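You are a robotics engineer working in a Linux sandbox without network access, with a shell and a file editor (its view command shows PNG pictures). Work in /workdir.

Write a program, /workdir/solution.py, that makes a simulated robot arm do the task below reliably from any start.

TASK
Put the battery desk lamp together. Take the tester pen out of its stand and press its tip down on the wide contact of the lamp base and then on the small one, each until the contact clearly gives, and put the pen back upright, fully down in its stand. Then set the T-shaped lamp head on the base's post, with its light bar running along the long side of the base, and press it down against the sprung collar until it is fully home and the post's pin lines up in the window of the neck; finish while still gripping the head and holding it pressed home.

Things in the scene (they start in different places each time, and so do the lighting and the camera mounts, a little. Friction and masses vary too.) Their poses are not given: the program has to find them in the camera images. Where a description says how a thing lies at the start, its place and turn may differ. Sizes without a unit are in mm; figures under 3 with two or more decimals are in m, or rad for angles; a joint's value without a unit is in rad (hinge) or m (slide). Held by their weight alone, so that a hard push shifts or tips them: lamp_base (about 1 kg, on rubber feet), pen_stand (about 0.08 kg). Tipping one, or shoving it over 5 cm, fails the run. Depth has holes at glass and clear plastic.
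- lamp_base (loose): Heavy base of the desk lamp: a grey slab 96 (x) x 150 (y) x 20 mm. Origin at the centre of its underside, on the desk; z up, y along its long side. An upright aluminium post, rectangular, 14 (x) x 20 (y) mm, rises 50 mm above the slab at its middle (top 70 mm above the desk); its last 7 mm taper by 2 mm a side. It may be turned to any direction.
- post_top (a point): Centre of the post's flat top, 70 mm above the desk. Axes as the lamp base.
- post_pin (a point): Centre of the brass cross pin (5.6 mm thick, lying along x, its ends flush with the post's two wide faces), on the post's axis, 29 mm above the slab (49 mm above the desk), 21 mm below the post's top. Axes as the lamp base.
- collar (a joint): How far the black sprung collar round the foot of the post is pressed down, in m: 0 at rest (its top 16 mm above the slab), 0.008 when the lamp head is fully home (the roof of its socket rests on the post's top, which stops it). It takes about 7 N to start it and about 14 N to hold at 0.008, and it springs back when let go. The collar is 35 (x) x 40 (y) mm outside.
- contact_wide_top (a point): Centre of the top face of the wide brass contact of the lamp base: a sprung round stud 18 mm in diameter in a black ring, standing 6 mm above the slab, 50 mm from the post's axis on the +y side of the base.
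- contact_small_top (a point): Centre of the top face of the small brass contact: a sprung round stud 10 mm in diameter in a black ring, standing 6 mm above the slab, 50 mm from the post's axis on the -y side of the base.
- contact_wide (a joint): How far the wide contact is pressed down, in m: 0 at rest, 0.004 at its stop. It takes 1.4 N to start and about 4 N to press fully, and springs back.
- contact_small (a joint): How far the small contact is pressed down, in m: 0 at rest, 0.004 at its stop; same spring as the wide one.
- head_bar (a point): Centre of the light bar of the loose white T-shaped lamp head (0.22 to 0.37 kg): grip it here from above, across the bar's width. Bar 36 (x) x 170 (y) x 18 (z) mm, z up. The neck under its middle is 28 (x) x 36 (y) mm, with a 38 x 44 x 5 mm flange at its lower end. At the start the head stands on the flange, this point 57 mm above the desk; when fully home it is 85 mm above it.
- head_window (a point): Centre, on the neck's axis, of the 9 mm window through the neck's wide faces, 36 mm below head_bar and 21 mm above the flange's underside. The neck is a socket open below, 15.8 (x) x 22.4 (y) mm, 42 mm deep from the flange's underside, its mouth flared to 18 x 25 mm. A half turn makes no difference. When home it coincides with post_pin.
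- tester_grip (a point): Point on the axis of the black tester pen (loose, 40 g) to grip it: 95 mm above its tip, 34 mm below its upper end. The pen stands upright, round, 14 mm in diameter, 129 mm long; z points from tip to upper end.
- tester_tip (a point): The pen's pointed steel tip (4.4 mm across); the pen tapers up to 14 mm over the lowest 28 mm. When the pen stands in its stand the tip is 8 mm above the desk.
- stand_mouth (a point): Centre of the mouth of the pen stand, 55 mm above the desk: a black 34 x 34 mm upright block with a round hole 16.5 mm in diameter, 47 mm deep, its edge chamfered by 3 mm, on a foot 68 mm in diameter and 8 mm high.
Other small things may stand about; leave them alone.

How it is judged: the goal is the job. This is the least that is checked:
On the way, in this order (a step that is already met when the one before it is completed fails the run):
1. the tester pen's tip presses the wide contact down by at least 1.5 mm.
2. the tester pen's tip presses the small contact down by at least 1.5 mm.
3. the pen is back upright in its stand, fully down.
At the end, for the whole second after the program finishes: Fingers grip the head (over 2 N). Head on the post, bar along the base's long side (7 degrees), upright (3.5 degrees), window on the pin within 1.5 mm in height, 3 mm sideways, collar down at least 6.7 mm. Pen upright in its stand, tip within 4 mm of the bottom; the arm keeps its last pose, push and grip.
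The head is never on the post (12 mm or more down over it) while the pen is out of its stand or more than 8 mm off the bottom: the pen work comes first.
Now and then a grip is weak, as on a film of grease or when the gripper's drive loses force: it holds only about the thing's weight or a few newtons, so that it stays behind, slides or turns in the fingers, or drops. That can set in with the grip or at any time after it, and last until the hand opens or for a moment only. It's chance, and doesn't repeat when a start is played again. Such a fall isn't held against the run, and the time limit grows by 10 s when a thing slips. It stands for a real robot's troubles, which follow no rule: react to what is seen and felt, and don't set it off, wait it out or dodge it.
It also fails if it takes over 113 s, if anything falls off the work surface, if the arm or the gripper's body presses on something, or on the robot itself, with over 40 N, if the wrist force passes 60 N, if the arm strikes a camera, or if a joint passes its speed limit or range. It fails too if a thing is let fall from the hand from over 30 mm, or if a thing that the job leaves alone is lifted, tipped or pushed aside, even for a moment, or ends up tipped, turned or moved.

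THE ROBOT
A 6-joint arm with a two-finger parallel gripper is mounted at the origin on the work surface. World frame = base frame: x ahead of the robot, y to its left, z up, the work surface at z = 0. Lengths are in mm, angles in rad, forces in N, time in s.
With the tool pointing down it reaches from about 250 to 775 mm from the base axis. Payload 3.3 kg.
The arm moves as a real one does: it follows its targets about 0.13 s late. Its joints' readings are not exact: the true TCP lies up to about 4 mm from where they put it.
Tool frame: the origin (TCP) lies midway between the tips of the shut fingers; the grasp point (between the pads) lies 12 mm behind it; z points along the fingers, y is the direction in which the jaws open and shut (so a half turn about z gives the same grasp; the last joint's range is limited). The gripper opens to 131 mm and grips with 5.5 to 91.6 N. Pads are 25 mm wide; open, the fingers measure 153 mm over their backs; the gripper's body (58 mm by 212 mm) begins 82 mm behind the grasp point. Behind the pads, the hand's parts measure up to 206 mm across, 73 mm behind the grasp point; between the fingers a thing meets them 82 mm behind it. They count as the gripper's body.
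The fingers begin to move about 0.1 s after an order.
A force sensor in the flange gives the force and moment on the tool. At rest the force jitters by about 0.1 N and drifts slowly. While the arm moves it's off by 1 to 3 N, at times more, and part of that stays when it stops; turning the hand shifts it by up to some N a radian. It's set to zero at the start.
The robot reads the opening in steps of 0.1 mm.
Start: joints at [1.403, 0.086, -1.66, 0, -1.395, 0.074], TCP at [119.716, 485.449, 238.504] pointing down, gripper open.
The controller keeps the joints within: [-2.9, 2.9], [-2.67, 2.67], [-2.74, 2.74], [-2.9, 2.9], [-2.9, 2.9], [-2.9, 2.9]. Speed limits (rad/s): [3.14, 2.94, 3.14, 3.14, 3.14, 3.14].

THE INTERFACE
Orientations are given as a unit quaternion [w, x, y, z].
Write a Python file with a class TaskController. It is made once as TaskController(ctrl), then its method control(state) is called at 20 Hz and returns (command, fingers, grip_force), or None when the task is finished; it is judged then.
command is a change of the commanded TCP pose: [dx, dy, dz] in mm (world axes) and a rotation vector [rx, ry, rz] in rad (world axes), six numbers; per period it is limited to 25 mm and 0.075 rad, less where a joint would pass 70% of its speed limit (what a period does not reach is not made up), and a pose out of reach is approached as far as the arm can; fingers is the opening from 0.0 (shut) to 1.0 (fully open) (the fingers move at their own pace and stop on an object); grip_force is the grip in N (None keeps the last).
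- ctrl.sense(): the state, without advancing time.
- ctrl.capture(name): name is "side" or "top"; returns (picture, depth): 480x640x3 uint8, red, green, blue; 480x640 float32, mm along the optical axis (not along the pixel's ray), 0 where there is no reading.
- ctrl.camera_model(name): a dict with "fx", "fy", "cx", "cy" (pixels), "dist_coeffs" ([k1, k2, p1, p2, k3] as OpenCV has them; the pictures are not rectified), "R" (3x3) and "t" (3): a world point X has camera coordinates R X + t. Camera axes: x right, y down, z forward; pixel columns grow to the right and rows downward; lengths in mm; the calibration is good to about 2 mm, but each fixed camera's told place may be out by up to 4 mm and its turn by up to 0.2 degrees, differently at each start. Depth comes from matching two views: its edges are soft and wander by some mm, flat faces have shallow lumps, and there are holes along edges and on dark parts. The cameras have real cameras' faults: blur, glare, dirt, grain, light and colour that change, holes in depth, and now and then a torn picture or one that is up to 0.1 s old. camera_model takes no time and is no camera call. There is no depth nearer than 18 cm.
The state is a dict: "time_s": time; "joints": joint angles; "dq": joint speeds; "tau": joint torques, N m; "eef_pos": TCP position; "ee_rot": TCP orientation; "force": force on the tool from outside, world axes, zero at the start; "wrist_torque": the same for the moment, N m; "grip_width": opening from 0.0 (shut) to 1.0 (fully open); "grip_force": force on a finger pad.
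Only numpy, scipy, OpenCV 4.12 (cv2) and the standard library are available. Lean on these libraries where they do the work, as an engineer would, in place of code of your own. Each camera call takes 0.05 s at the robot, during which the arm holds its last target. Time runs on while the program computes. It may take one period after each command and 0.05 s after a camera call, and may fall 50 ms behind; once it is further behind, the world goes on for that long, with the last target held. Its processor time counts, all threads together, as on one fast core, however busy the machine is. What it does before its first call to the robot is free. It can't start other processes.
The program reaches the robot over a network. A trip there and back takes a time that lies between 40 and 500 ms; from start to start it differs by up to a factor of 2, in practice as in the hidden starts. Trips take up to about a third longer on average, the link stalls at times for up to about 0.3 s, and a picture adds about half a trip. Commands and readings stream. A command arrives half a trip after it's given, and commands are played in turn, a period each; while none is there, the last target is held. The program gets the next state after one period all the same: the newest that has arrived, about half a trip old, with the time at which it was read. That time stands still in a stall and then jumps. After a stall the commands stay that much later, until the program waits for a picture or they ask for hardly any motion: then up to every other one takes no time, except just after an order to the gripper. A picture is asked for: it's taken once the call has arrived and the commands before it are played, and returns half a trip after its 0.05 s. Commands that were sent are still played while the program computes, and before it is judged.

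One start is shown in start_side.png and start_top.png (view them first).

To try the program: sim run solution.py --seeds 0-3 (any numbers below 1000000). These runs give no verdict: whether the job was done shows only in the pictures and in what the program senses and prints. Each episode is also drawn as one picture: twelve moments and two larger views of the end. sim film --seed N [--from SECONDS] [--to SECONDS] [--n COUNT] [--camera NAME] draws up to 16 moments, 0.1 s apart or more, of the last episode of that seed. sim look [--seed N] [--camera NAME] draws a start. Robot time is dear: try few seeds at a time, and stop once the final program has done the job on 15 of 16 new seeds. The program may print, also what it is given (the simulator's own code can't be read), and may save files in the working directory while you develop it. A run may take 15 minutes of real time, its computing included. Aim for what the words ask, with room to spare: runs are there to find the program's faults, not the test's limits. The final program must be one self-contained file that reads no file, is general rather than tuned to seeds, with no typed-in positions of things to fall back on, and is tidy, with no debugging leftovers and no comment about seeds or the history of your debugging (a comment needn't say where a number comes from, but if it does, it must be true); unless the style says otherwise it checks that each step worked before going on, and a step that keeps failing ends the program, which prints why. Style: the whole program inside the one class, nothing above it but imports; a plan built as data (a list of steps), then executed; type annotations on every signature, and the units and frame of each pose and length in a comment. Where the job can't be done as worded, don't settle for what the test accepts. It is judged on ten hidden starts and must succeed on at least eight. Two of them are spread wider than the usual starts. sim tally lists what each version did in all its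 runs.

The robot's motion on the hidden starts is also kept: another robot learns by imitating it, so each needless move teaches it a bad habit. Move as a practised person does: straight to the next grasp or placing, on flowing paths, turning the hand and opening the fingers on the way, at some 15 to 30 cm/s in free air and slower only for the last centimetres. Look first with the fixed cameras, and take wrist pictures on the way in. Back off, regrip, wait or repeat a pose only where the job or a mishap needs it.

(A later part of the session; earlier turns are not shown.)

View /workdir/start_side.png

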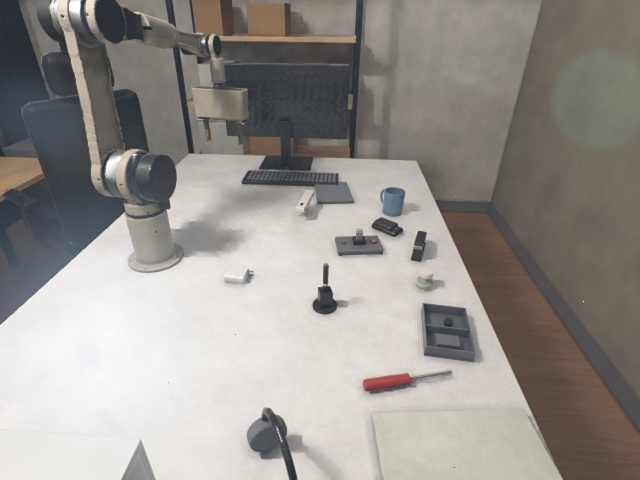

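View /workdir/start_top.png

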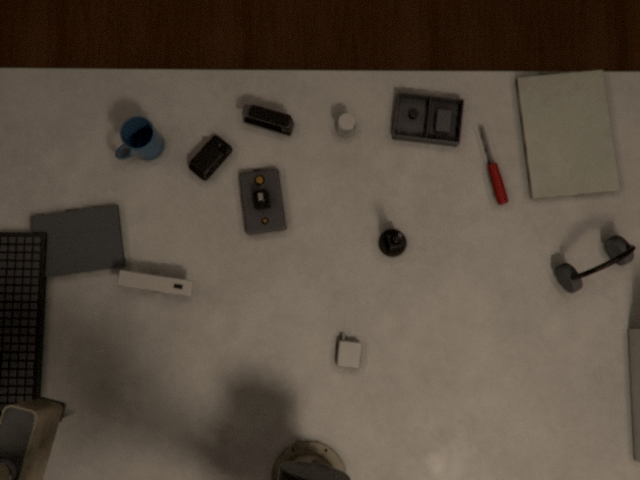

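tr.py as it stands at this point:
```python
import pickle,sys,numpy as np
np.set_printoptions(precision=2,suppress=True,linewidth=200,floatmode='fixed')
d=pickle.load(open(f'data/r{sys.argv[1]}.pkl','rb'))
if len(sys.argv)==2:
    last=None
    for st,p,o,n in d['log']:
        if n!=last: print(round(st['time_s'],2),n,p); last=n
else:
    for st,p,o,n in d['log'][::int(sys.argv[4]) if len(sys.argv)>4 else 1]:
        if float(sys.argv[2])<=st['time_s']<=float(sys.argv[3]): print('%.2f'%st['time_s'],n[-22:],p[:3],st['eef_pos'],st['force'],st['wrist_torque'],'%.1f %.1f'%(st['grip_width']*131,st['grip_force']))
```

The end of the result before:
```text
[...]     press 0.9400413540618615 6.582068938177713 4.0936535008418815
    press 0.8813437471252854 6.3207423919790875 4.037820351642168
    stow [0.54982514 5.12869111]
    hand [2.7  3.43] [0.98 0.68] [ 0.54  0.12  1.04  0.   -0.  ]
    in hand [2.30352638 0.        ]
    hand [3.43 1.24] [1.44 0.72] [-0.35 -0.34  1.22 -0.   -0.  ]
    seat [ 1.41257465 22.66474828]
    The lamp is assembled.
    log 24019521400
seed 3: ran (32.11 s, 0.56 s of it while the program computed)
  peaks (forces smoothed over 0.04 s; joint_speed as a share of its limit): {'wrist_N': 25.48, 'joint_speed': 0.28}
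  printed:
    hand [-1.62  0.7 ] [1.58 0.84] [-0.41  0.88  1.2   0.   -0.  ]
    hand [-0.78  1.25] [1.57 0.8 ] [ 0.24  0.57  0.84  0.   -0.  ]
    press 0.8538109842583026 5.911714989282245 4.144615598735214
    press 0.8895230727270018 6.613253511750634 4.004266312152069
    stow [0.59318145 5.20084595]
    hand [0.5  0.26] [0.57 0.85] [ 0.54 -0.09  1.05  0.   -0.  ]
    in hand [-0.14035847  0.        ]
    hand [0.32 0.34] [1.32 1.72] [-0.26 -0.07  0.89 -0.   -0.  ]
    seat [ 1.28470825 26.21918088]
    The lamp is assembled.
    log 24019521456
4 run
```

```bash
cd /workdir; python3 tr.py 24019521400; python3 tr.py 24019521400 24 32 2; echo; python3 tr.py 24019628972 19 32 3; echo;  python3 tr.py 24019521275 4 7; ls -t pics | head -4
```

```text
0.0 take_pen>move [119.93 485.07 238.01   1.33   0.00]
2.62 take_pen>wait [443.45 314.11 155.00   0.00   0.00]
2.77 take_pen>move [443.43 314.10 154.83   0.00   0.00]
3.99 take_pen>close_on [440.67 310.79  91.00   0.00   0.00]
4.44 press_wide>carry>move [440.67 310.79  91.05   0.00   0.00]
7.48 press_wide>wait [670.52 -79.34 131.00   0.00   0.00]
7.64 press_wide>move [670.51 -79.35 130.92   0.00   0.00]
8.97 press_wide>press_contact>feel_down>wait [668.81 -81.01 112.00   0.00   0.00]
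9.22 press_wide>press_contact>feel_down [668.81 -81.01 112.00   0.00   0.00]
10.41 press_small>carry>move [668.81 -81.01 104.75   0.00   0.00]
11.97 press_small>press_contact>feel_down>wait [613.99   2.62 113.00   0.00   0.00]
12.22 press_small>press_contact>feel_down [613.99   2.62 113.00   0.00   0.00]
13.52 stow_pen>carry>move [613.99   2.62 104.69   0.00   0.00]
15.92 stow_pen>feel_down>wait [440.67 310.79 142.00   0.00   0.00]
16.17 stow_pen>feel_down [440.67 310.79 142.00   0.00   0.00]
18.12 stow_pen>release [440.67 310.79  90.71   0.00   0.00]
18.42 take_head>move [440.67 310.79  90.75   0.00   0.00]
21.87 take_head>close_on [ 524.13 -199.60   43.00    0.95    0.00]
22.37 seat_head>carry>move [ 524.13 -199.60   43.05    0.95    0.00]
24.62 seat_head>wait [644.44 -39.56 128.00   2.15   0.00]
24.78 seat_head>move [644.44 -39.55 127.94   2.15   0.00]
26.03 seat_head>feel_down>wait [643.72 -37.37 116.00   2.15   0.00]
26.28 seat_head>feel_down [643.72 -37.37 116.00   2.15   0.00]
29.83 seat_head>wait [643.67 -37.43  69.35   2.15   0.00]
30.23  [643.67 -37.43  69.35   2.15   0.00]
24.08 seat_head>carry>move [618.47 -74.11 135.00] [ 580.63 -127.35  138.74] [-0.02 -0.59 -2.79] [-0.01  0.01  0.01] 35.7 45.0
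24.18 seat_head>carry>move [629.34 -59.65 134.87] [ 591.31 -112.72  138.39] [ 1.26  0.50 -1.93] [-0.01  0.01  0.00] 35.7 45.0
24.24 seat_head>carry>move [638.44 -47.55 133.34] [ 597.68 -104.19  138.33] [-0.17 -0.28 -1.67] [ 0.00  0.00 -0.00] 35.7 45.0
24.38 seat_head>carry>move [643.29 -41.09 130.42] [612.41 -84.71 138.44] [-0.20  0.04 -2.66] [-0.01  0.01  0.01] 35.7 45.0
24.48 seat_head>carry>move [644.41 -39.61 128.37] [622.89 -70.97 138.28] [ 0.13  0.67 -0.73] [-0.01 -0.00  0.00] 35.7 45.0
24.58 seat_head>carry>move [644.44 -39.56 128.00] [631.51 -59.28 137.91] [ 0.23  0.38 -2.64] [ 0.01 -0.00  0.02] 35.7 45.0
24.68 seat_head>wait [644.44 -39.56 128.00] [639.68 -48.99 136.23] [ 0.81  1.86 -3.00] [ 0.08 -0.08  0.02] 35.7 45.0
24.78 seat_head>move [644.44 -39.55 127.94] [643.56 -43.15 133.24] [ 1.03  2.18 -2.34] [ 0.06 -0.07  0.02] 35.7 45.0
25.53 seat_head>move [644.38 -39.37 126.95] [644.21 -39.23 128.46] [-0.04  1.24 -2.10] [-0.02 -0.00  0.01] 35.7 45.0
25.63 seat_head>move [644.20 -38.83 123.97] [644.22 -39.21 128.45] [ 0.09  1.23 -2.18] [-0.02 -0.01  0.02] 35.7 45.0
25.73 seat_head>move [643.95 -38.07 119.84] [644.21 -39.21 128.40] [-0.09  1.46 -2.26] [-0.02 -0.00  0.03] 35.7 45.0
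25.83 seat_head>move [643.77 -37.55 116.97] [644.18 -39.09 128.17] [-0.42  1.18 -2.09] [-0.01  0.05  0.03] 35.7 45.0
25.93 seat_head>move [643.72 -37.38 116.06] [645.73 -38.70 127.40] [ 0.21  1.11 -2.06] [-0.01 -0.00  0.03] 35.7 45.0
26.03 at_head>feel_down>wait [643.72 -37.37 116.00] [646.49 -38.08 124.55] [ 0.32  1.58 -1.55] [-0.01 -0.06  0.02] 35.7 45.0
26.13 at_head>feel_down>wait [643.72 -37.37 116.00] [644.98 -37.44 119.96] [-0.34  1.88 -2.55] [-0.02 -0.00  0.00] 35.7 45.0
26.23 at_head>feel_down>wait [643.72 -37.37 116.00] [643.97 -37.06 117.18] [-0.20  1.21 -2.48] [-0.00  0.02  0.02] 35.7 45.0
26.33 seat_head>feel_down [643.72 -37.37 116.00] [643.96 -36.99 116.65] [-0.25  1.62 -2.10] [-0.03 -0.00  0.02] 35.7 45.0
26.43 seat_head>feel_down [643.72 -37.37 115.55] [644.03 -37.01 116.57] [-0.02  1.23 -2.11] [-0.01 -0.01  0.02] 35.7 45.0
26.53 seat_head>feel_down [643.72 -37.37 114.65] [643.95 -37.02 116.45] [-0.08  1.42 -2.28] [-0.02 -0.01  0.03] 35.7 45.0
26.63 seat_head>feel_down [643.72 -37.37 113.75] [643.87 -37.01 116.37] [-0.07  1.12 -2.15] [-0.02 -0.02  0.03] 35.7 45.0
26.73 seat_head>feel_down [643.72 -37.37 112.85] [643.88 -37.01 116.22] [-0.06  1.02 -2.15] [-0.02 -0.02  0.02] 35.7 45.0
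26.83 seat_head>feel_down [643.72 -37.37 111.95] [643.95 -37.02 115.83] [ 0.11  1.13 -1.83] [-0.01 -0.02  0.01] 35.7 45.0
26.93 seat_head>feel_down [643.72 -37.37 111.05] [643.92 -37.02 115.05] [-0.45  1.31 -2.13] [-0.01 -0.00  0.03] 35.7 45.0
27.03 seat_head>feel_down [643.72 -37.37 110.15] [643.83 -37.01 113.81] [-0.27  1.48 -2.19] [-0.01 -0.01  0.02] 35.7 45.0
27.12 seat_head>feel_down [643.72 -37.37 109.25] [643.78 -37.01 112.86] [-0.03  1.58 -2.55] [-0.01 -0.01  0.03] 35.7 45.0
27.23 seat_head>feel_down [643.72 -37.37 108.35] [643.80 -37.01 111.89] [ 0.14  1.15 -2.20] [-0.04 -0.02  0.03] 35.7 45.0
27.33 seat_head>feel_down [643.72 -37.37 107.45] [643.79 -37.00 110.98] [-0.25  1.35 -2.06] [-0.00 -0.02  0.01] 35.7 45.0
27.43 seat_head>feel_down [643.72 -37.37 106.55] [643.71 -37.11 110.09] [-0.75  1.08 -1.59] [-0.06  0.08  0.02] 35.7 45.0
27.52 seat_head>feel_down [643.72 -37.37 106.00] [643.66 -37.23 109.29] [-0.69  0.52 -1.67] [-0.15  0.20  0.02] 35.7 45.0
27.63 seat_head>feel_down [643.66 -37.35 104.50] [643.51 -37.29 108.30] [-1.48  0.17 -1.51] [-0.28  0.38  0.02] 35.7 45.0
27.73 seat_head>feel_down [643.56 -37.35 103.00] [643.40 -37.37 107.42] [-2.17  0.56 -0.57] [-0.43  0.60  0.01] 35.7 45.0
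27.83 seat_head>feel_down [643.46 -37.37 101.50] [643.34 -37.41 106.57] [-2.75 -0.20 -0.95] [-0.43  0.67  0.01] 35.7 45.0
27.93 seat_head>feel_down [643.45 -37.39 100.00] [643.48 -37.39 105.71] [-3.00 -0.14 -1.12] [-0.52  0.75  0.02] 35.7 45.0
28.03 seat_head>feel_down [643.46 -37.39  96.50] [643.46 -37.40 104.01] [-2.19 -0.42 -1.71] [-0.51  0.69  0.02] 35.7 45.0
28.13 seat_head>feel_down [643.40 -37.40  93.00] [643.28 -37.41 102.46] [-3.12 -1.00 -0.67] [-0.61  0.81  0.01] 35.7 45.0
28.23 seat_head>feel_down [643.39 -37.40  89.50] [643.44 -37.39 101.01] [-2.76 -0.68 -1.13] [-0.56  0.81  0.00] 35.7 45.0
28.33 seat_head>feel_down [643.46 -37.40  86.00] [643.59 -37.42  98.48] [-3.08 -0.82 -1.00] [-0.55  0.77  0.01] 35.7 45.0
28.43 seat_head>feel_down [643.50 -37.41  82.50] [643.54 -37.41  95.03] [-2.18 -0.28 -1.49] [-0.48  0.68  0.01] 35.7 45.0
28.53 seat_head>feel_down [643.52 -37.41  80.00] [643.53 -37.41  91.49] [-2.03  0.16 -1.40] [-0.43  0.63 -0.01] 35.7 45.0
28.62 seat_head>feel_down [643.53 -37.40  78.80] [643.54 -37.39  88.33] [-2.17 -0.13 -1.79] [-0.47  0.65 -0.00] 35.7 45.0
28.73 seat_head>feel_down [643.54 -37.40  77.60] [643.56 -37.40  84.58] [-1.79 -0.39 -1.22] [-0.48  0.68  0.00] 35.7 45.0
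28.82 seat_head>feel_down [643.54 -37.40  76.40] [643.53 -37.40  81.70] [-1.96 -0.07 -1.62] [-0.42  0.58  0.01] 35.7 45.0
28.93 seat_head>feel_down [643.55 -37.40  75.20] [643.59 -37.41  80.20] [-4.56  0.26  5.23] [-0.43  1.11 -0.01] 35.7 45.0
29.03 seat_head>feel_down [643.58 -37.40  74.00] [643.63 -37.40  79.72] [-5.96 -0.41  6.22] [-0.50  1.44 -0.01] 35.7 45.0
29.13 seat_head>feel_down [643.60 -37.41  72.80] [643.62 -37.42  78.62] [-5.78 -0.54  7.55] [-0.52  1.47 -0.02] 35.7 45.0
29.23 seat_head>feel_down [643.61 -37.42  71.60] [643.62 -37.42  77.53] [-6.37 -0.75  9.09] [-0.53  1.57 -0.03] 35.7 45.0
29.33 seat_head>feel_down [643.62 -37.42  70.40] [643.63 -37.43  76.46] [-6.74 -0.43  9.43] [-0.54  1.65 -0.03] 35.7 45.0
29.43 seat_head>feel_down [643.63 -37.43  69.50] [643.65 -37.45  75.40] [-7.25 -0.51 10.52] [-0.55  1.75 -0.03] 35.7 45.0
29.53 seat_head>feel_down [643.64 -37.43  69.20] [643.67 -37.42  74.36] [-7.36 -0.67 11.52] [-0.58  1.85 -0.02] 35.7 45.0
29.62 seat_head>feel_down [643.66 -37.43  68.90] [643.67 -37.44  73.38] [-7.91 -1.37 12.27] [-0.60  1.92 -0.02] 35.7 45.0
29.73 seat_head>feel_down [643.67 -37.43  68.60] [643.68 -37.43  72.43] [-9.33 -0.46 18.88] [-0.54  2.23 -0.04] 35.7 45.0
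29.83 seat_head>wait [643.67 -37.43  69.35] [643.70 -37.43  72.44] [-9.30 -0.54 20.32] [-0.53  2.22 -0.03] 35.7 45.0
29.93 seat_head>wait [643.67 -37.43  69.35] [643.71 -37.45  72.41] [-10.52  -0.30  20.43] [-0.52  2.50 -0.04] 35.7 45.0
30.03 seat_head>wait [643.67 -37.43  69.35] [643.71 -37.45  72.41] [-11.29  -0.36  21.13] [-0.53  2.69 -0.04] 35.7 45.0
30.13 seat_head>wait [643.67 -37.43  69.35] [643.73 -37.47  72.44] [-11.10  -0.62  21.16] [-0.53  2.70 -0.05] 35.7 45.0
30.23  [643.67 -37.43  69.35] [643.73 -37.44  72.43] [-11.40  -0.46  21.19] [-0.53  2.70 -0.03] 35.7 45.0

19.09 take_head>move [508.66 287.21 137.43] [506.27 288.41  95.88] [ 6.01 -8.52 -2.23] [-0.27 -0.21 -0.08] 70.0 0.0
19.23 take_head>move [506.29 265.15 146.25] [508.20 289.66 114.62] [ 5.46 -7.13  0.21] [-0.25 -0.22 -0.08] 70.0 0.0
19.39 take_head>move [502.13 226.44 147.00] [508.35 288.91 135.71] [ 6.68 -5.88 -0.04] [-0.12 -0.24 -0.08] 70.0 0.0
19.54 take_head>move [497.81 186.17 147.00] [509.03 271.54 148.39] [ 7.18 -5.99  1.21] [-0.11 -0.30 -0.07] 70.0 0.0
19.69 take_head>move [493.48 145.90 147.00] [502.90 233.83 150.33] [ 5.96 -7.00 -1.52] [-0.23 -0.19 -0.07] 70.0 0.0
19.83 take_head>move [489.16 105.63 147.00] [498.80 195.72 150.58] [ 5.34 -6.66 -1.32] [-0.21 -0.22 -0.07] 70.0 0.0
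19.99 take_head>move [484.83  65.36 147.00] [494.51 153.11 150.69] [ 7.25 -5.61  0.15] [-0.18 -0.21 -0.08] 70.0 0.0
20.14 take_head>move [480.50  25.09 147.00] [490.39 112.76 150.71] [ 6.67 -6.68 -0.21] [-0.16 -0.20 -0.07] 70.0 0.0
20.29 take_head>move [476.18 -15.17 147.00] [486.28  72.41 150.72] [ 6.08 -3.88  0.68] [-0.14 -0.22 -0.06] 70.0 0.0
20.44 take_head>move [471.85 -55.44 147.00] [482.13  32.04 150.74] [ 5.48 -2.43  0.98] [-0.13 -0.19 -0.05] 70.0 0.0
20.58 take_head>move [467.52 -95.71 147.00] [478.22  -6.08 150.77] [ 6.45 -3.66  0.17] [-0.11 -0.19 -0.03] 70.0 0.0
20.74 take_head>move [ 463.20 -135.98  147.00] [473.80 -48.68 150.78] [ 3.23 -3.09 -2.19] [-0.10 -0.17 -0.03] 70.0 0.0
20.89 take_head>move [ 459.16 -173.58  144.25] [468.00 -88.85 150.76] [ 5.24 -3.67 -0.60] [-0.07 -0.16 -0.04] 70.0 0.0
21.03 take_head>move [ 456.50 -198.31  128.21] [ 463.65 -126.70  151.07] [ 3.32 -1.85 -0.16] [-0.07 -0.15 -0.02] 70.0 0.0
21.19 take_head>move [ 454.79 -214.20  103.13] [ 459.62 -166.26  148.53] [ 4.58 -2.49  1.88] [-0.11 -0.11 -0.03] 70.0 0.0
21.34 take_head>move [ 453.47 -226.53   79.80] [ 457.87 -193.26  135.07] [ 3.48 -2.19  0.93] [-0.09 -0.08 -0.02] 70.0 0.0
21.49 take_head>move [ 453.06 -230.32   63.29] [ 458.55 -211.56  113.60] [ 2.48 -1.54 -0.10] [-0.07 -0.12 -0.04] 70.0 0.0
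21.63 take_head>move [ 453.05 -230.40   50.37] [ 456.74 -223.41   90.82] [ 3.34 -1.13 -0.16] [-0.10 -0.10 -0.02] 70.0 0.0
21.79 take_head>move [ 453.05 -230.40   43.64] [ 454.93 -229.30   69.16] [ 2.96 -0.42  0.35] [-0.05 -0.09 -0.03] 70.0 0.0
21.93 take_head>close_on [ 453.05 -230.40   43.00] [ 453.75 -229.89   54.61] [ 3.28 -0.97  1.28] [-0.04 -0.09 -0.01] 70.0 0.0
22.08 take_head>close_on [ 453.05 -230.40   43.00] [ 453.12 -229.88   45.83] [ 3.30 -1.43  0.16] [-0.03 -0.09 -0.01] 70.0 0.0
22.24 take_head>close_on [ 453.05 -230.40   43.00] [ 453.35 -230.19   44.09] [ 2.93 -0.97  0.16] [-0.05 -0.09 -0.01] 63.5 0.0
22.38 seat_head>carry>move [ 453.05 -230.40   43.05] [ 453.56 -230.34   44.05] [0.12 0.56 5.02] [0.25 0.50 0.02] 35.8 44.7
22.80 seat_head>carry>move [ 453.05 -230.40   44.83] [ 453.58 -230.42   44.01] [2.57 0.19 8.20] [ 0.16 -0.05  0.01] 35.7 45.0
22.96 seat_head>carry>move [ 453.82 -228.97   54.67] [ 453.57 -230.40   44.01] [2.20 0.38 8.22] [ 0.18 -0.04  0.02] 35.7 45.0
23.11 seat_head>carry>move [ 458.32 -220.52   76.20] [ 453.58 -230.40   44.01] [2.67 0.04 8.20] [ 0.16 -0.07  0.01] 35.7 45.0
23.26 seat_head>carry>move [ 465.41 -207.23  101.77] [ 449.21 -228.19   48.52] [ 1.36 -1.54 -4.73] [-0.09  0.03 -0.02] 35.7 45.0
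23.41 seat_head>carry>move [ 473.95 -191.25  124.74] [ 455.01 -221.94   71.27] [ 2.81 -1.68 -2.94] [-0.10 -0.10 -0.01] 35.7 45.0
23.56 seat_head>carry>move [ 488.58 -163.82  134.40] [ 463.50 -209.79   97.85] [ 3.69 -0.67 -3.30] [-0.07 -0.09 -0.02] 35.7 45.0
23.70 seat_head>carry>move [ 507.37 -128.60  135.00] [ 471.94 -194.86  119.75] [-0.55 -1.37 -2.25] [-0.13 -0.01 -0.01] 35.7 45.0
23.86 seat_head>carry>move [526.42 -92.89 134.98] [ 487.34 -167.99  133.71] [ 1.45 -0.18 -2.29] [-0.09  0.03 -0.01] 35.7 45.0
24.00 seat_head>carry>move [542.65 -62.48 132.99] [ 504.82 -136.14  138.13] [-1.00 -0.66 -2.34] [-0.03  0.03 -0.01] 35.7 45.0
24.16 seat_head>carry>move [548.37 -51.77 128.92] [524.53 -98.61 137.97] [-1.73  0.82 -2.09] [0.03 0.04 0.01] 35.7 45.0
24.30 seat_head>carry>move [548.56 -51.41 128.00] [540.25 -69.48 136.34] [-0.81  1.65 -3.15] [ 0.17 -0.02  0.01] 35.7 45.0
24.45 seat_head>wait [548.56 -51.41 128.00] [546.42 -54.46 131.86] [-3.16  0.56 -3.06] [0.11 0.05 0.01] 35.7 45.0
25.14 seat_head>move [548.65 -51.35 126.94] [548.50 -51.15 128.44] [-3.14 -0.19 -2.93] [-0.02  0.10  0.00] 35.7 45.0
25.29 seat_head>move [549.08 -51.05 121.83] [548.58 -51.08 128.39] [-3.06  0.04 -2.72] [-0.01  0.09  0.01] 35.7 45.0
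25.43 seat_head>move [549.50 -50.76 116.94] [549.20 -51.01 127.81] [-3.26  0.23 -2.63] [-0.00  0.11 -0.00] 35.7 45.0
25.59 seat_head>move [549.58 -50.70 116.00] [551.61 -50.77 124.76] [-2.19 -0.16 -2.36] [0.01 0.07 0.00] 35.7 45.0
25.74 at_head>feel_down>wait [549.58 -50.70 116.00] [550.92 -50.48 119.07] [-3.13  0.55 -2.60] [0.00 0.11 0.00] 35.7 45.0
25.89 seat_head>feel_down [549.58 -50.70 116.00] [549.96 -50.37 116.70] [-3.01  0.43 -2.95] [-0.01  0.11 -0.00] 35.7 45.0
26.03 seat_head>feel_down [549.58 -50.70 115.55] [549.95 -50.36 116.56] [-2.83  0.08 -2.44] [ 0.00  0.11 -0.01] 35.7 45.0
26.18 seat_head>feel_down [549.58 -50.70 114.20] [549.79 -50.34 116.39] [-2.88  0.18 -2.77] [0.00 0.10 0.00] 35.7 45.0
26.34 seat_head>feel_down [549.58 -50.70 112.85] [549.79 -50.36 116.12] [-2.93 -0.20 -2.96] [-0.01  0.10  0.01] 35.7 45.0
26.49 seat_head>feel_down [549.58 -50.70 111.50] [549.79 -50.34 115.08] [-2.86  0.24 -2.43] [-0.02  0.11  0.00] 35.7 45.0
26.63 seat_head>feel_down [549.58 -50.70 110.15] [549.67 -50.34 113.53] [-3.11  0.38 -3.18] [0.01 0.12 0.02] 35.7 45.0
26.79 seat_head>feel_down [549.58 -50.70 108.80] [549.65 -50.35 112.02] [-3.30  0.26 -3.11] [ 0.00  0.08 -0.00] 35.7 45.0
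26.92 seat_head>feel_down [549.58 -50.70 107.45] [549.67 -50.53 110.95] [-2.99  0.19 -2.99] [ 0.01  0.10 -0.00] 35.7 45.0
26.92 seat_head>feel_down [549.58 -50.70 106.10] [549.67 -50.53 110.95] [-2.99  0.19 -2.99] [ 0.01  0.10 -0.00] 35.7 45.0
27.24 seat_head>feel_down [549.58 -50.70 104.50] [549.57 -50.51 108.73] [-2.95  0.57 -2.80] [0.02 0.10 0.00] 35.7 45.0
27.39 seat_head>feel_down [549.58 -50.70 102.25] [549.77 -50.53 108.27] [-2.92  0.39 -3.14] [ 0.01  0.08 -0.01] 35.7 45.0
27.53 seat_head>feel_down [549.58 -50.70 100.00] [549.68 -50.51 106.93] [-2.75  0.34 -2.40] [0.02 0.10 0.01] 35.7 45.0
27.68 seat_head>feel_down [549.58 -50.70  94.75] [549.67 -50.53 104.87] [-3.15  0.09 -3.43] [-0.01  0.09  0.01] 35.7 45.0
27.84 seat_head>feel_down [549.58 -50.70  89.50] [549.62 -50.51 102.45] [-3.33  0.19 -2.70] [-0.02  0.10 -0.00] 35.7 45.0
27.98 seat_head>feel_down [549.58 -50.70  84.25] [549.79 -50.52  99.98] [-3.24 -0.13 -2.64] [0.00 0.09 0.02] 35.7 45.0
28.13 seat_head>feel_down [549.58 -50.70  80.00] [549.70 -50.52  95.10] [-2.96  0.71 -2.68] [-0.01  0.09  0.00] 35.7 45.0
28.29 seat_head>feel_down [549.58 -50.70  78.20] [549.56 -50.51  89.42] [-3.21  0.31 -2.48] [-0.05  0.10  0.01] 35.7 45.0
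28.43 seat_head>feel_down [549.58 -50.70  76.40] [549.63 -50.53  84.55] [-3.58 -0.18 -2.69] [-0.04  0.10 -0.01] 35.7 45.0
28.58 seat_head>feel_down [549.58 -50.70  74.60] [549.45 -50.52  80.47] [-3.16  0.17  1.07] [-0.03  0.06  0.00] 35.7 45.0
28.74 seat_head>feel_down [549.66 -50.61  72.80] [549.89 -50.54  79.33] [-5.57  0.38  5.13] [-0.00  0.68  0.01] 35.7 45.0
28.88 seat_head>feel_down [549.82 -50.57  71.00] [549.95 -50.54  77.55] [-5.57 -0.10  6.47] [-0.01  0.64  0.00] 35.7 45.0
29.04 seat_head>feel_down [549.93 -50.56  69.50] [550.02 -50.55  75.81] [-5.52  0.33  7.84] [-0.01  0.74  0.02] 35.7 45.0
29.18 seat_head>feel_down [550.01 -50.56  69.05] [550.11 -50.56  74.28] [-6.52  0.08  9.02] [-0.01  0.86  0.03] 35.7 45.0
29.34 seat_head>feel_down [550.11 -50.56  68.60] [550.22 -50.57  72.52] [-6.82  0.73 11.01] [0.03 1.01 0.01] 35.7 45.0
29.49 seat_head>feel_down [550.19 -50.56  68.15] [550.27 -50.56  71.12] [-7.31  0.39 11.18] [-0.02  1.08  0.02] 35.7 45.0
29.63 seat_head>feel_down [550.26 -50.59  67.70] [550.32 -50.63  70.41] [-7.68  0.22 10.72] [0.00 1.12 0.02] 35.7 45.0
29.79 seat_head>feel_down [550.32 -50.62  67.25] [550.37 -50.65  69.91] [-7.87  0.55 10.82] [-0.01  1.15  0.01] 35.7 45.0
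29.94 seat_head>feel_down [550.42 -50.64  66.80] [550.51 -50.67  69.50] [-7.56  0.41 10.95] [-0.01  1.15  0.00] 35.7 45.0
30.08 seat_head>feel_down [550.54 -50.66  66.35] [550.66 -50.66  69.12] [-7.39  0.00 11.02] [-0.02  1.13 -0.02] 35.7 45.0
30.15 seat_head>feel_down [550.63 -50.66  65.90] [550.70 -50.66  68.95] [-7.89 -0.11 11.32] [-0.02  1.15 -0.01] 35.7 45.0
30.39 seat_head>feel_down [550.75 -50.67  65.45] [550.87 -50.68  68.30] [-7.38 -0.05 10.91] [-0.01  1.09 -0.00] 35.7 45.0
30.54 seat_head>feel_down [550.86 -50.68  65.00] [551.02 -50.68  68.09] [-7.69 -0.07 11.20] [-0.04  1.19 -0.02] 35.7 45.0
30.69 seat_head>feel_down [550.93 -50.68  64.55] [550.98 -50.68  67.26] [-7.61 -0.18 11.27] [-0.06  1.11  0.00] 35.7 45.0
30.83 seat_head>feel_down [550.96 -50.68  64.10] [550.99 -50.68  66.77] [-7.52  0.12 11.36] [-0.04  1.15 -0.02] 35.6 45.0
30.98 seat_head>feel_down [550.97 -50.68  63.65] [550.98 -50.67  66.28] [-8.04 -0.28 11.49] [-0.06  1.20 -0.02] 35.6 45.0
31.13 seat_head>feel_down [550.99 -50.68  63.20] [551.01 -50.67  65.82] [-8.30 -0.33 11.34] [-0.07  1.22 -0.01] 35.6 45.0
31.28 wait [550.99 -50.68  63.20] [551.01 -50.68  65.35] [-8.05  0.10 11.17] [-0.06  1.21 -0.00] 35.6 45.0
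31.44 wait [550.99 -50.68  63.20] [551.00 -50.68  64.89] [-8.05 -0.23 11.36] [-0.08  1.23 -0.02] 35.6 45.0
31.58 wait [550.99 -50.68  63.20] [550.99 -50.68  64.75] [-8.26 -0.08 11.30] [-0.06  1.24 -0.00] 35.6 45.0

4.03 take_pen>move [590.29 144.50 132.99] [587.27 149.80 155.35] [-7.29  0.40  0.06] [ 0.01  0.05 -0.02] 50.0 0.0
4.08 take_pen>move [591.08 143.25 126.68] [587.78 149.70 154.93] [-7.34  0.46  0.35] [-0.01  0.07 -0.02] 43.6 0.0
4.13 take_pen>move [591.74 142.21 120.34] [588.78 149.55 154.08] [-7.20  0.45  0.42] [ 0.00  0.06 -0.02] 41.2 0.0
4.18 take_pen>move [592.21 141.45 113.95] [590.33 149.32 152.50] [-7.08  0.25  1.31] [ 0.01  0.02 -0.02] 40.4 0.0
4.23 take_pen>move [592.50 141.00 107.68] [591.60 148.71 149.32] [-6.35 -0.02  1.02] [ 0.02  0.01 -0.03] 40.2 0.0
4.28 take_pen>move [592.64 140.79 101.95] [592.13 147.56 144.25] [-6.61  0.80  0.64] [ 0.01  0.02 -0.04] 40.1 0.0
4.33 take_pen>move [592.67 140.72  97.26] [592.18 146.10 137.89] [-7.08 -0.09  1.38] [-0.02  0.03 -0.02] 40.1 0.0
4.38 take_pen>move [592.68 140.72  93.94] [592.09 144.62 130.93] [-6.75  0.78  1.12] [-0.01  0.05 -0.03] 40.1 0.0
4.43 take_pen>move [592.68 140.72  92.02] [592.14 143.31 123.95] [-6.79 -0.17  0.66] [-0.01  0.04 -0.02] 39.9 0.0
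4.48 take_pen>move [592.68 140.72  91.21] [592.27 142.31 117.18] [-6.85  0.47  0.47] [-0.02  0.02 -0.02] 39.9 0.0
4.53 take_pen>move [592.68 140.72  91.01] [592.44 141.58 110.78] [-6.24  0.36  0.27] [-0.03  0.01 -0.02] 39.9 0.0
4.58 take_pen>move [592.68 140.72  91.00] [592.44 141.18 104.93] [-6.44 -0.36  0.63] [-0.02  0.00 -0.04] 39.9 0.0
4.63 take_pen>close_on [592.68 140.72  91.00] [592.34 140.96  99.95] [-5.40  0.40 -0.44] [-0.03  0.04 -0.04] 39.9 0.0
4.68 take_pen>close_on [592.68 140.72  91.00] [592.20 140.88  96.09] [-6.44 -0.05 -0.84] [-0.01  0.04 -0.03] 39.9 0.0
4.73 take_pen>close_on [592.68 140.72  91.00] [592.14 140.84  93.53] [-6.63  0.25 -0.09] [-0.01  0.03 -0.03] 39.9 0.0
4.78 take_pen>close_on [592.68 140.72  91.00] [592.22 140.87  92.17] [-6.79  0.28 -0.40] [-0.00  0.05 -0.03] 39.9 0.0
4.83 take_pen>close_on [592.68 140.72  91.00] [592.48 140.89  91.75] [-6.81  0.35  0.27] [-0.00  0.04 -0.05] 39.9 0.0
4.88 take_pen>close_on [592.68 140.72  91.00] [592.79 140.89  91.75] [-6.77  0.11  0.22] [ 0.00  0.02 -0.04] 39.9 0.0
4.93 take_pen>close_on [592.68 140.72  91.00] [592.95 140.95  91.75] [-6.98  0.26  0.43] [-0.00  0.02 -0.03] 34.9 0.0
4.98 take_pen>close_on [592.68 140.72  91.00] [593.02 140.96  91.77] [-7.16 -0.31  0.47] [-0.01  0.04 -0.02] 25.6 0.0
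5.03 take_pen>close_on [592.68 140.72  91.00] [593.04 140.95  91.74] [-6.90 -0.33  0.40] [-0.05  0.04 -0.03] 14.7 0.0
5.08 press_wide>carry>move [592.68 140.72  91.05] [593.07 140.96  91.74] [-7.05  0.53  0.82] [ 0.03  0.04 -0.03] 13.4 18.0
5.13 press_wide>carry>move [592.68 140.72  91.25] [593.10 140.98  91.78] [-6.65  0.49  0.84] [ 0.03  0.04 -0.04] 13.4 18.0
5.18 press_wide>carry>move [592.68 140.72  91.77] [593.10 140.96  91.77] [-6.95  0.51  1.07] [ 0.04  0.04 -0.02] 13.4 18.0
5.23 press_wide>carry>move [592.68 140.72  92.83] [593.02 140.95  91.69] [-6.57  0.33  0.78] [-0.03  0.01 -0.02] 13.4 18.0
5.28 press_wide>carry>move [592.68 140.72  94.75] [592.89 140.90  91.59] [-6.99  0.31  0.54] [-0.01  0.03 -0.02] 13.8 3.1
5.33 press_wide>carry>move [592.68 140.72  97.79] [592.79 140.86  91.48] [-7.11  0.52  0.31] [ 0.01  0.03 -0.03] 13.9 1.1
5.38 press_wide>carry>move [592.68 140.72 102.02] [592.77 140.85  91.49] [-6.90  0.30  0.77] [-0.00  0.01 -0.03] 13.9 1.0
5.43 press_wide>carry>move [592.68 140.72 107.28] [592.77 140.87  91.48] [-6.68  0.18  0.51] [ 0.00  0.02 -0.03] 13.9 0.9
5.48 press_wide>carry>move [592.68 140.72 113.28] [592.76 140.87  91.48] [-6.92  0.56  0.28] [-0.02  0.05 -0.02] 13.9 0.9
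5.53 press_wide>carry>move [592.68 140.72 119.68] [592.78 140.86  91.49] [-6.73  0.22  0.77] [-0.00  0.03 -0.02] 13.9 0.9
5.58 press_wide>carry>move [592.69 140.66 126.20] [592.31 140.74  91.53] [-6.21  0.69 -0.28] [ 0.04 -0.02 -0.03] 13.9 0.9
5.63 press_wide>carry>move [592.73 140.31 132.84] [590.70 140.24  92.49] [-6.65  0.84 -1.27] [-0.00  0.07 -0.02] 13.9 0.9
5.68 press_wide>carry>move [592.86 139.33 139.74] [589.81 139.98  95.61] [-7.18  0.42 -2.10] [-0.00  0.07 -0.03] 13.9 0.9
5.73 press_wide>carry>move [593.12 137.37 147.02] [590.05 140.05 100.86] [-7.49  1.27 -1.17] [-0.00  0.07 -0.03] 13.9 0.9
5.78 press_wide>carry>move [593.55 134.05 154.48] [590.92 140.30 107.63] [-6.55  0.62 -1.46] [ 0.00  0.04 -0.04] 13.9 0.9
5.83 press_wide>carry>move [594.22 128.95 161.51] [591.82 140.58 115.07] [-6.58  0.23 -0.23] [-0.01  0.02 -0.02] 13.9 0.9
5.88 press_wide>carry>move [595.16 121.76 167.36] [592.47 140.77 122.57] [-7.06  0.71 -0.61] [ 0.01  0.04 -0.03] 13.9 0.9
5.93 press_wide>carry>move [596.37 112.47 171.49] [592.88 140.59 129.93] [-6.74  0.63 -0.65] [ 0.04  0.03 -0.02] 13.8 0.9
5.98 press_wide>carry>move [597.83 101.34 173.84] [593.11 139.76 137.13] [-8.57 -0.16 -0.71] [ 0.05  0.05 -0.03] 10.4 0.5
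6.03 wait [597.83 101.34 173.84] [593.32 138.03 144.34] [-7.09  0.09  0.85] [ 0.07  0.07 -0.02] 4.4 0.0
6.08 wait [597.83 101.34 173.84] [593.73 135.08 151.53] [-5.98  0.64  0.40] [ 0.08  0.05 -0.02] 1.5 0.0
6.13 wait [597.83 101.34 173.84] [594.48 130.69 158.46] [-6.35  1.95  0.10] [ 0.08  0.05 -0.02] 0.5 0.0
6.18 wait [597.83 101.34 173.84] [595.51 124.86 164.47] [-6.94  1.84  0.95] [ 0.11  0.06 -0.03] 0.5 0.0
6.23 wait [597.83 101.34 173.84] [596.71 117.22 169.21] [-7.25  1.67  0.93] [ 0.01  0.02 -0.02] 0.5 0.0
6.28 wait [597.83 101.34 173.84] [597.71 109.66 172.35] [-6.47 -1.12  0.81] [-0.14  0.03 -0.03] 0.5 0.0
6.33 wait [597.83 101.34 173.84] [598.25 104.58 173.87] [-7.07 -0.87 -0.03] [-0.15  0.00 -0.02] 0.5 0.0
6.38 wait [597.83 101.34 173.84] [598.23 102.01 174.17] [-7.30 -0.35 -0.08] [-0.09  0.05 -0.02] 0.5 0.0
6.43 wait [597.83 101.34 173.84] [598.12 101.09 174.18] [-6.47  0.69  0.40] [-0.03  0.04 -0.02] 0.5 0.0
6.48 wait [597.83 101.34 173.84] [597.98 100.97 174.18] [-6.67  0.79 -0.14] [ 0.03  0.06 -0.02] 0.5 0.0
6.53  [597.83 101.34 173.84] [597.92 100.95 174.19] [-6.85  0.77 -0.15] [-0.00  0.06 -0.01] 0.5 0.0
film_18_3.png
film_18_2.png
film_18_1.png
film_18_0.png
```

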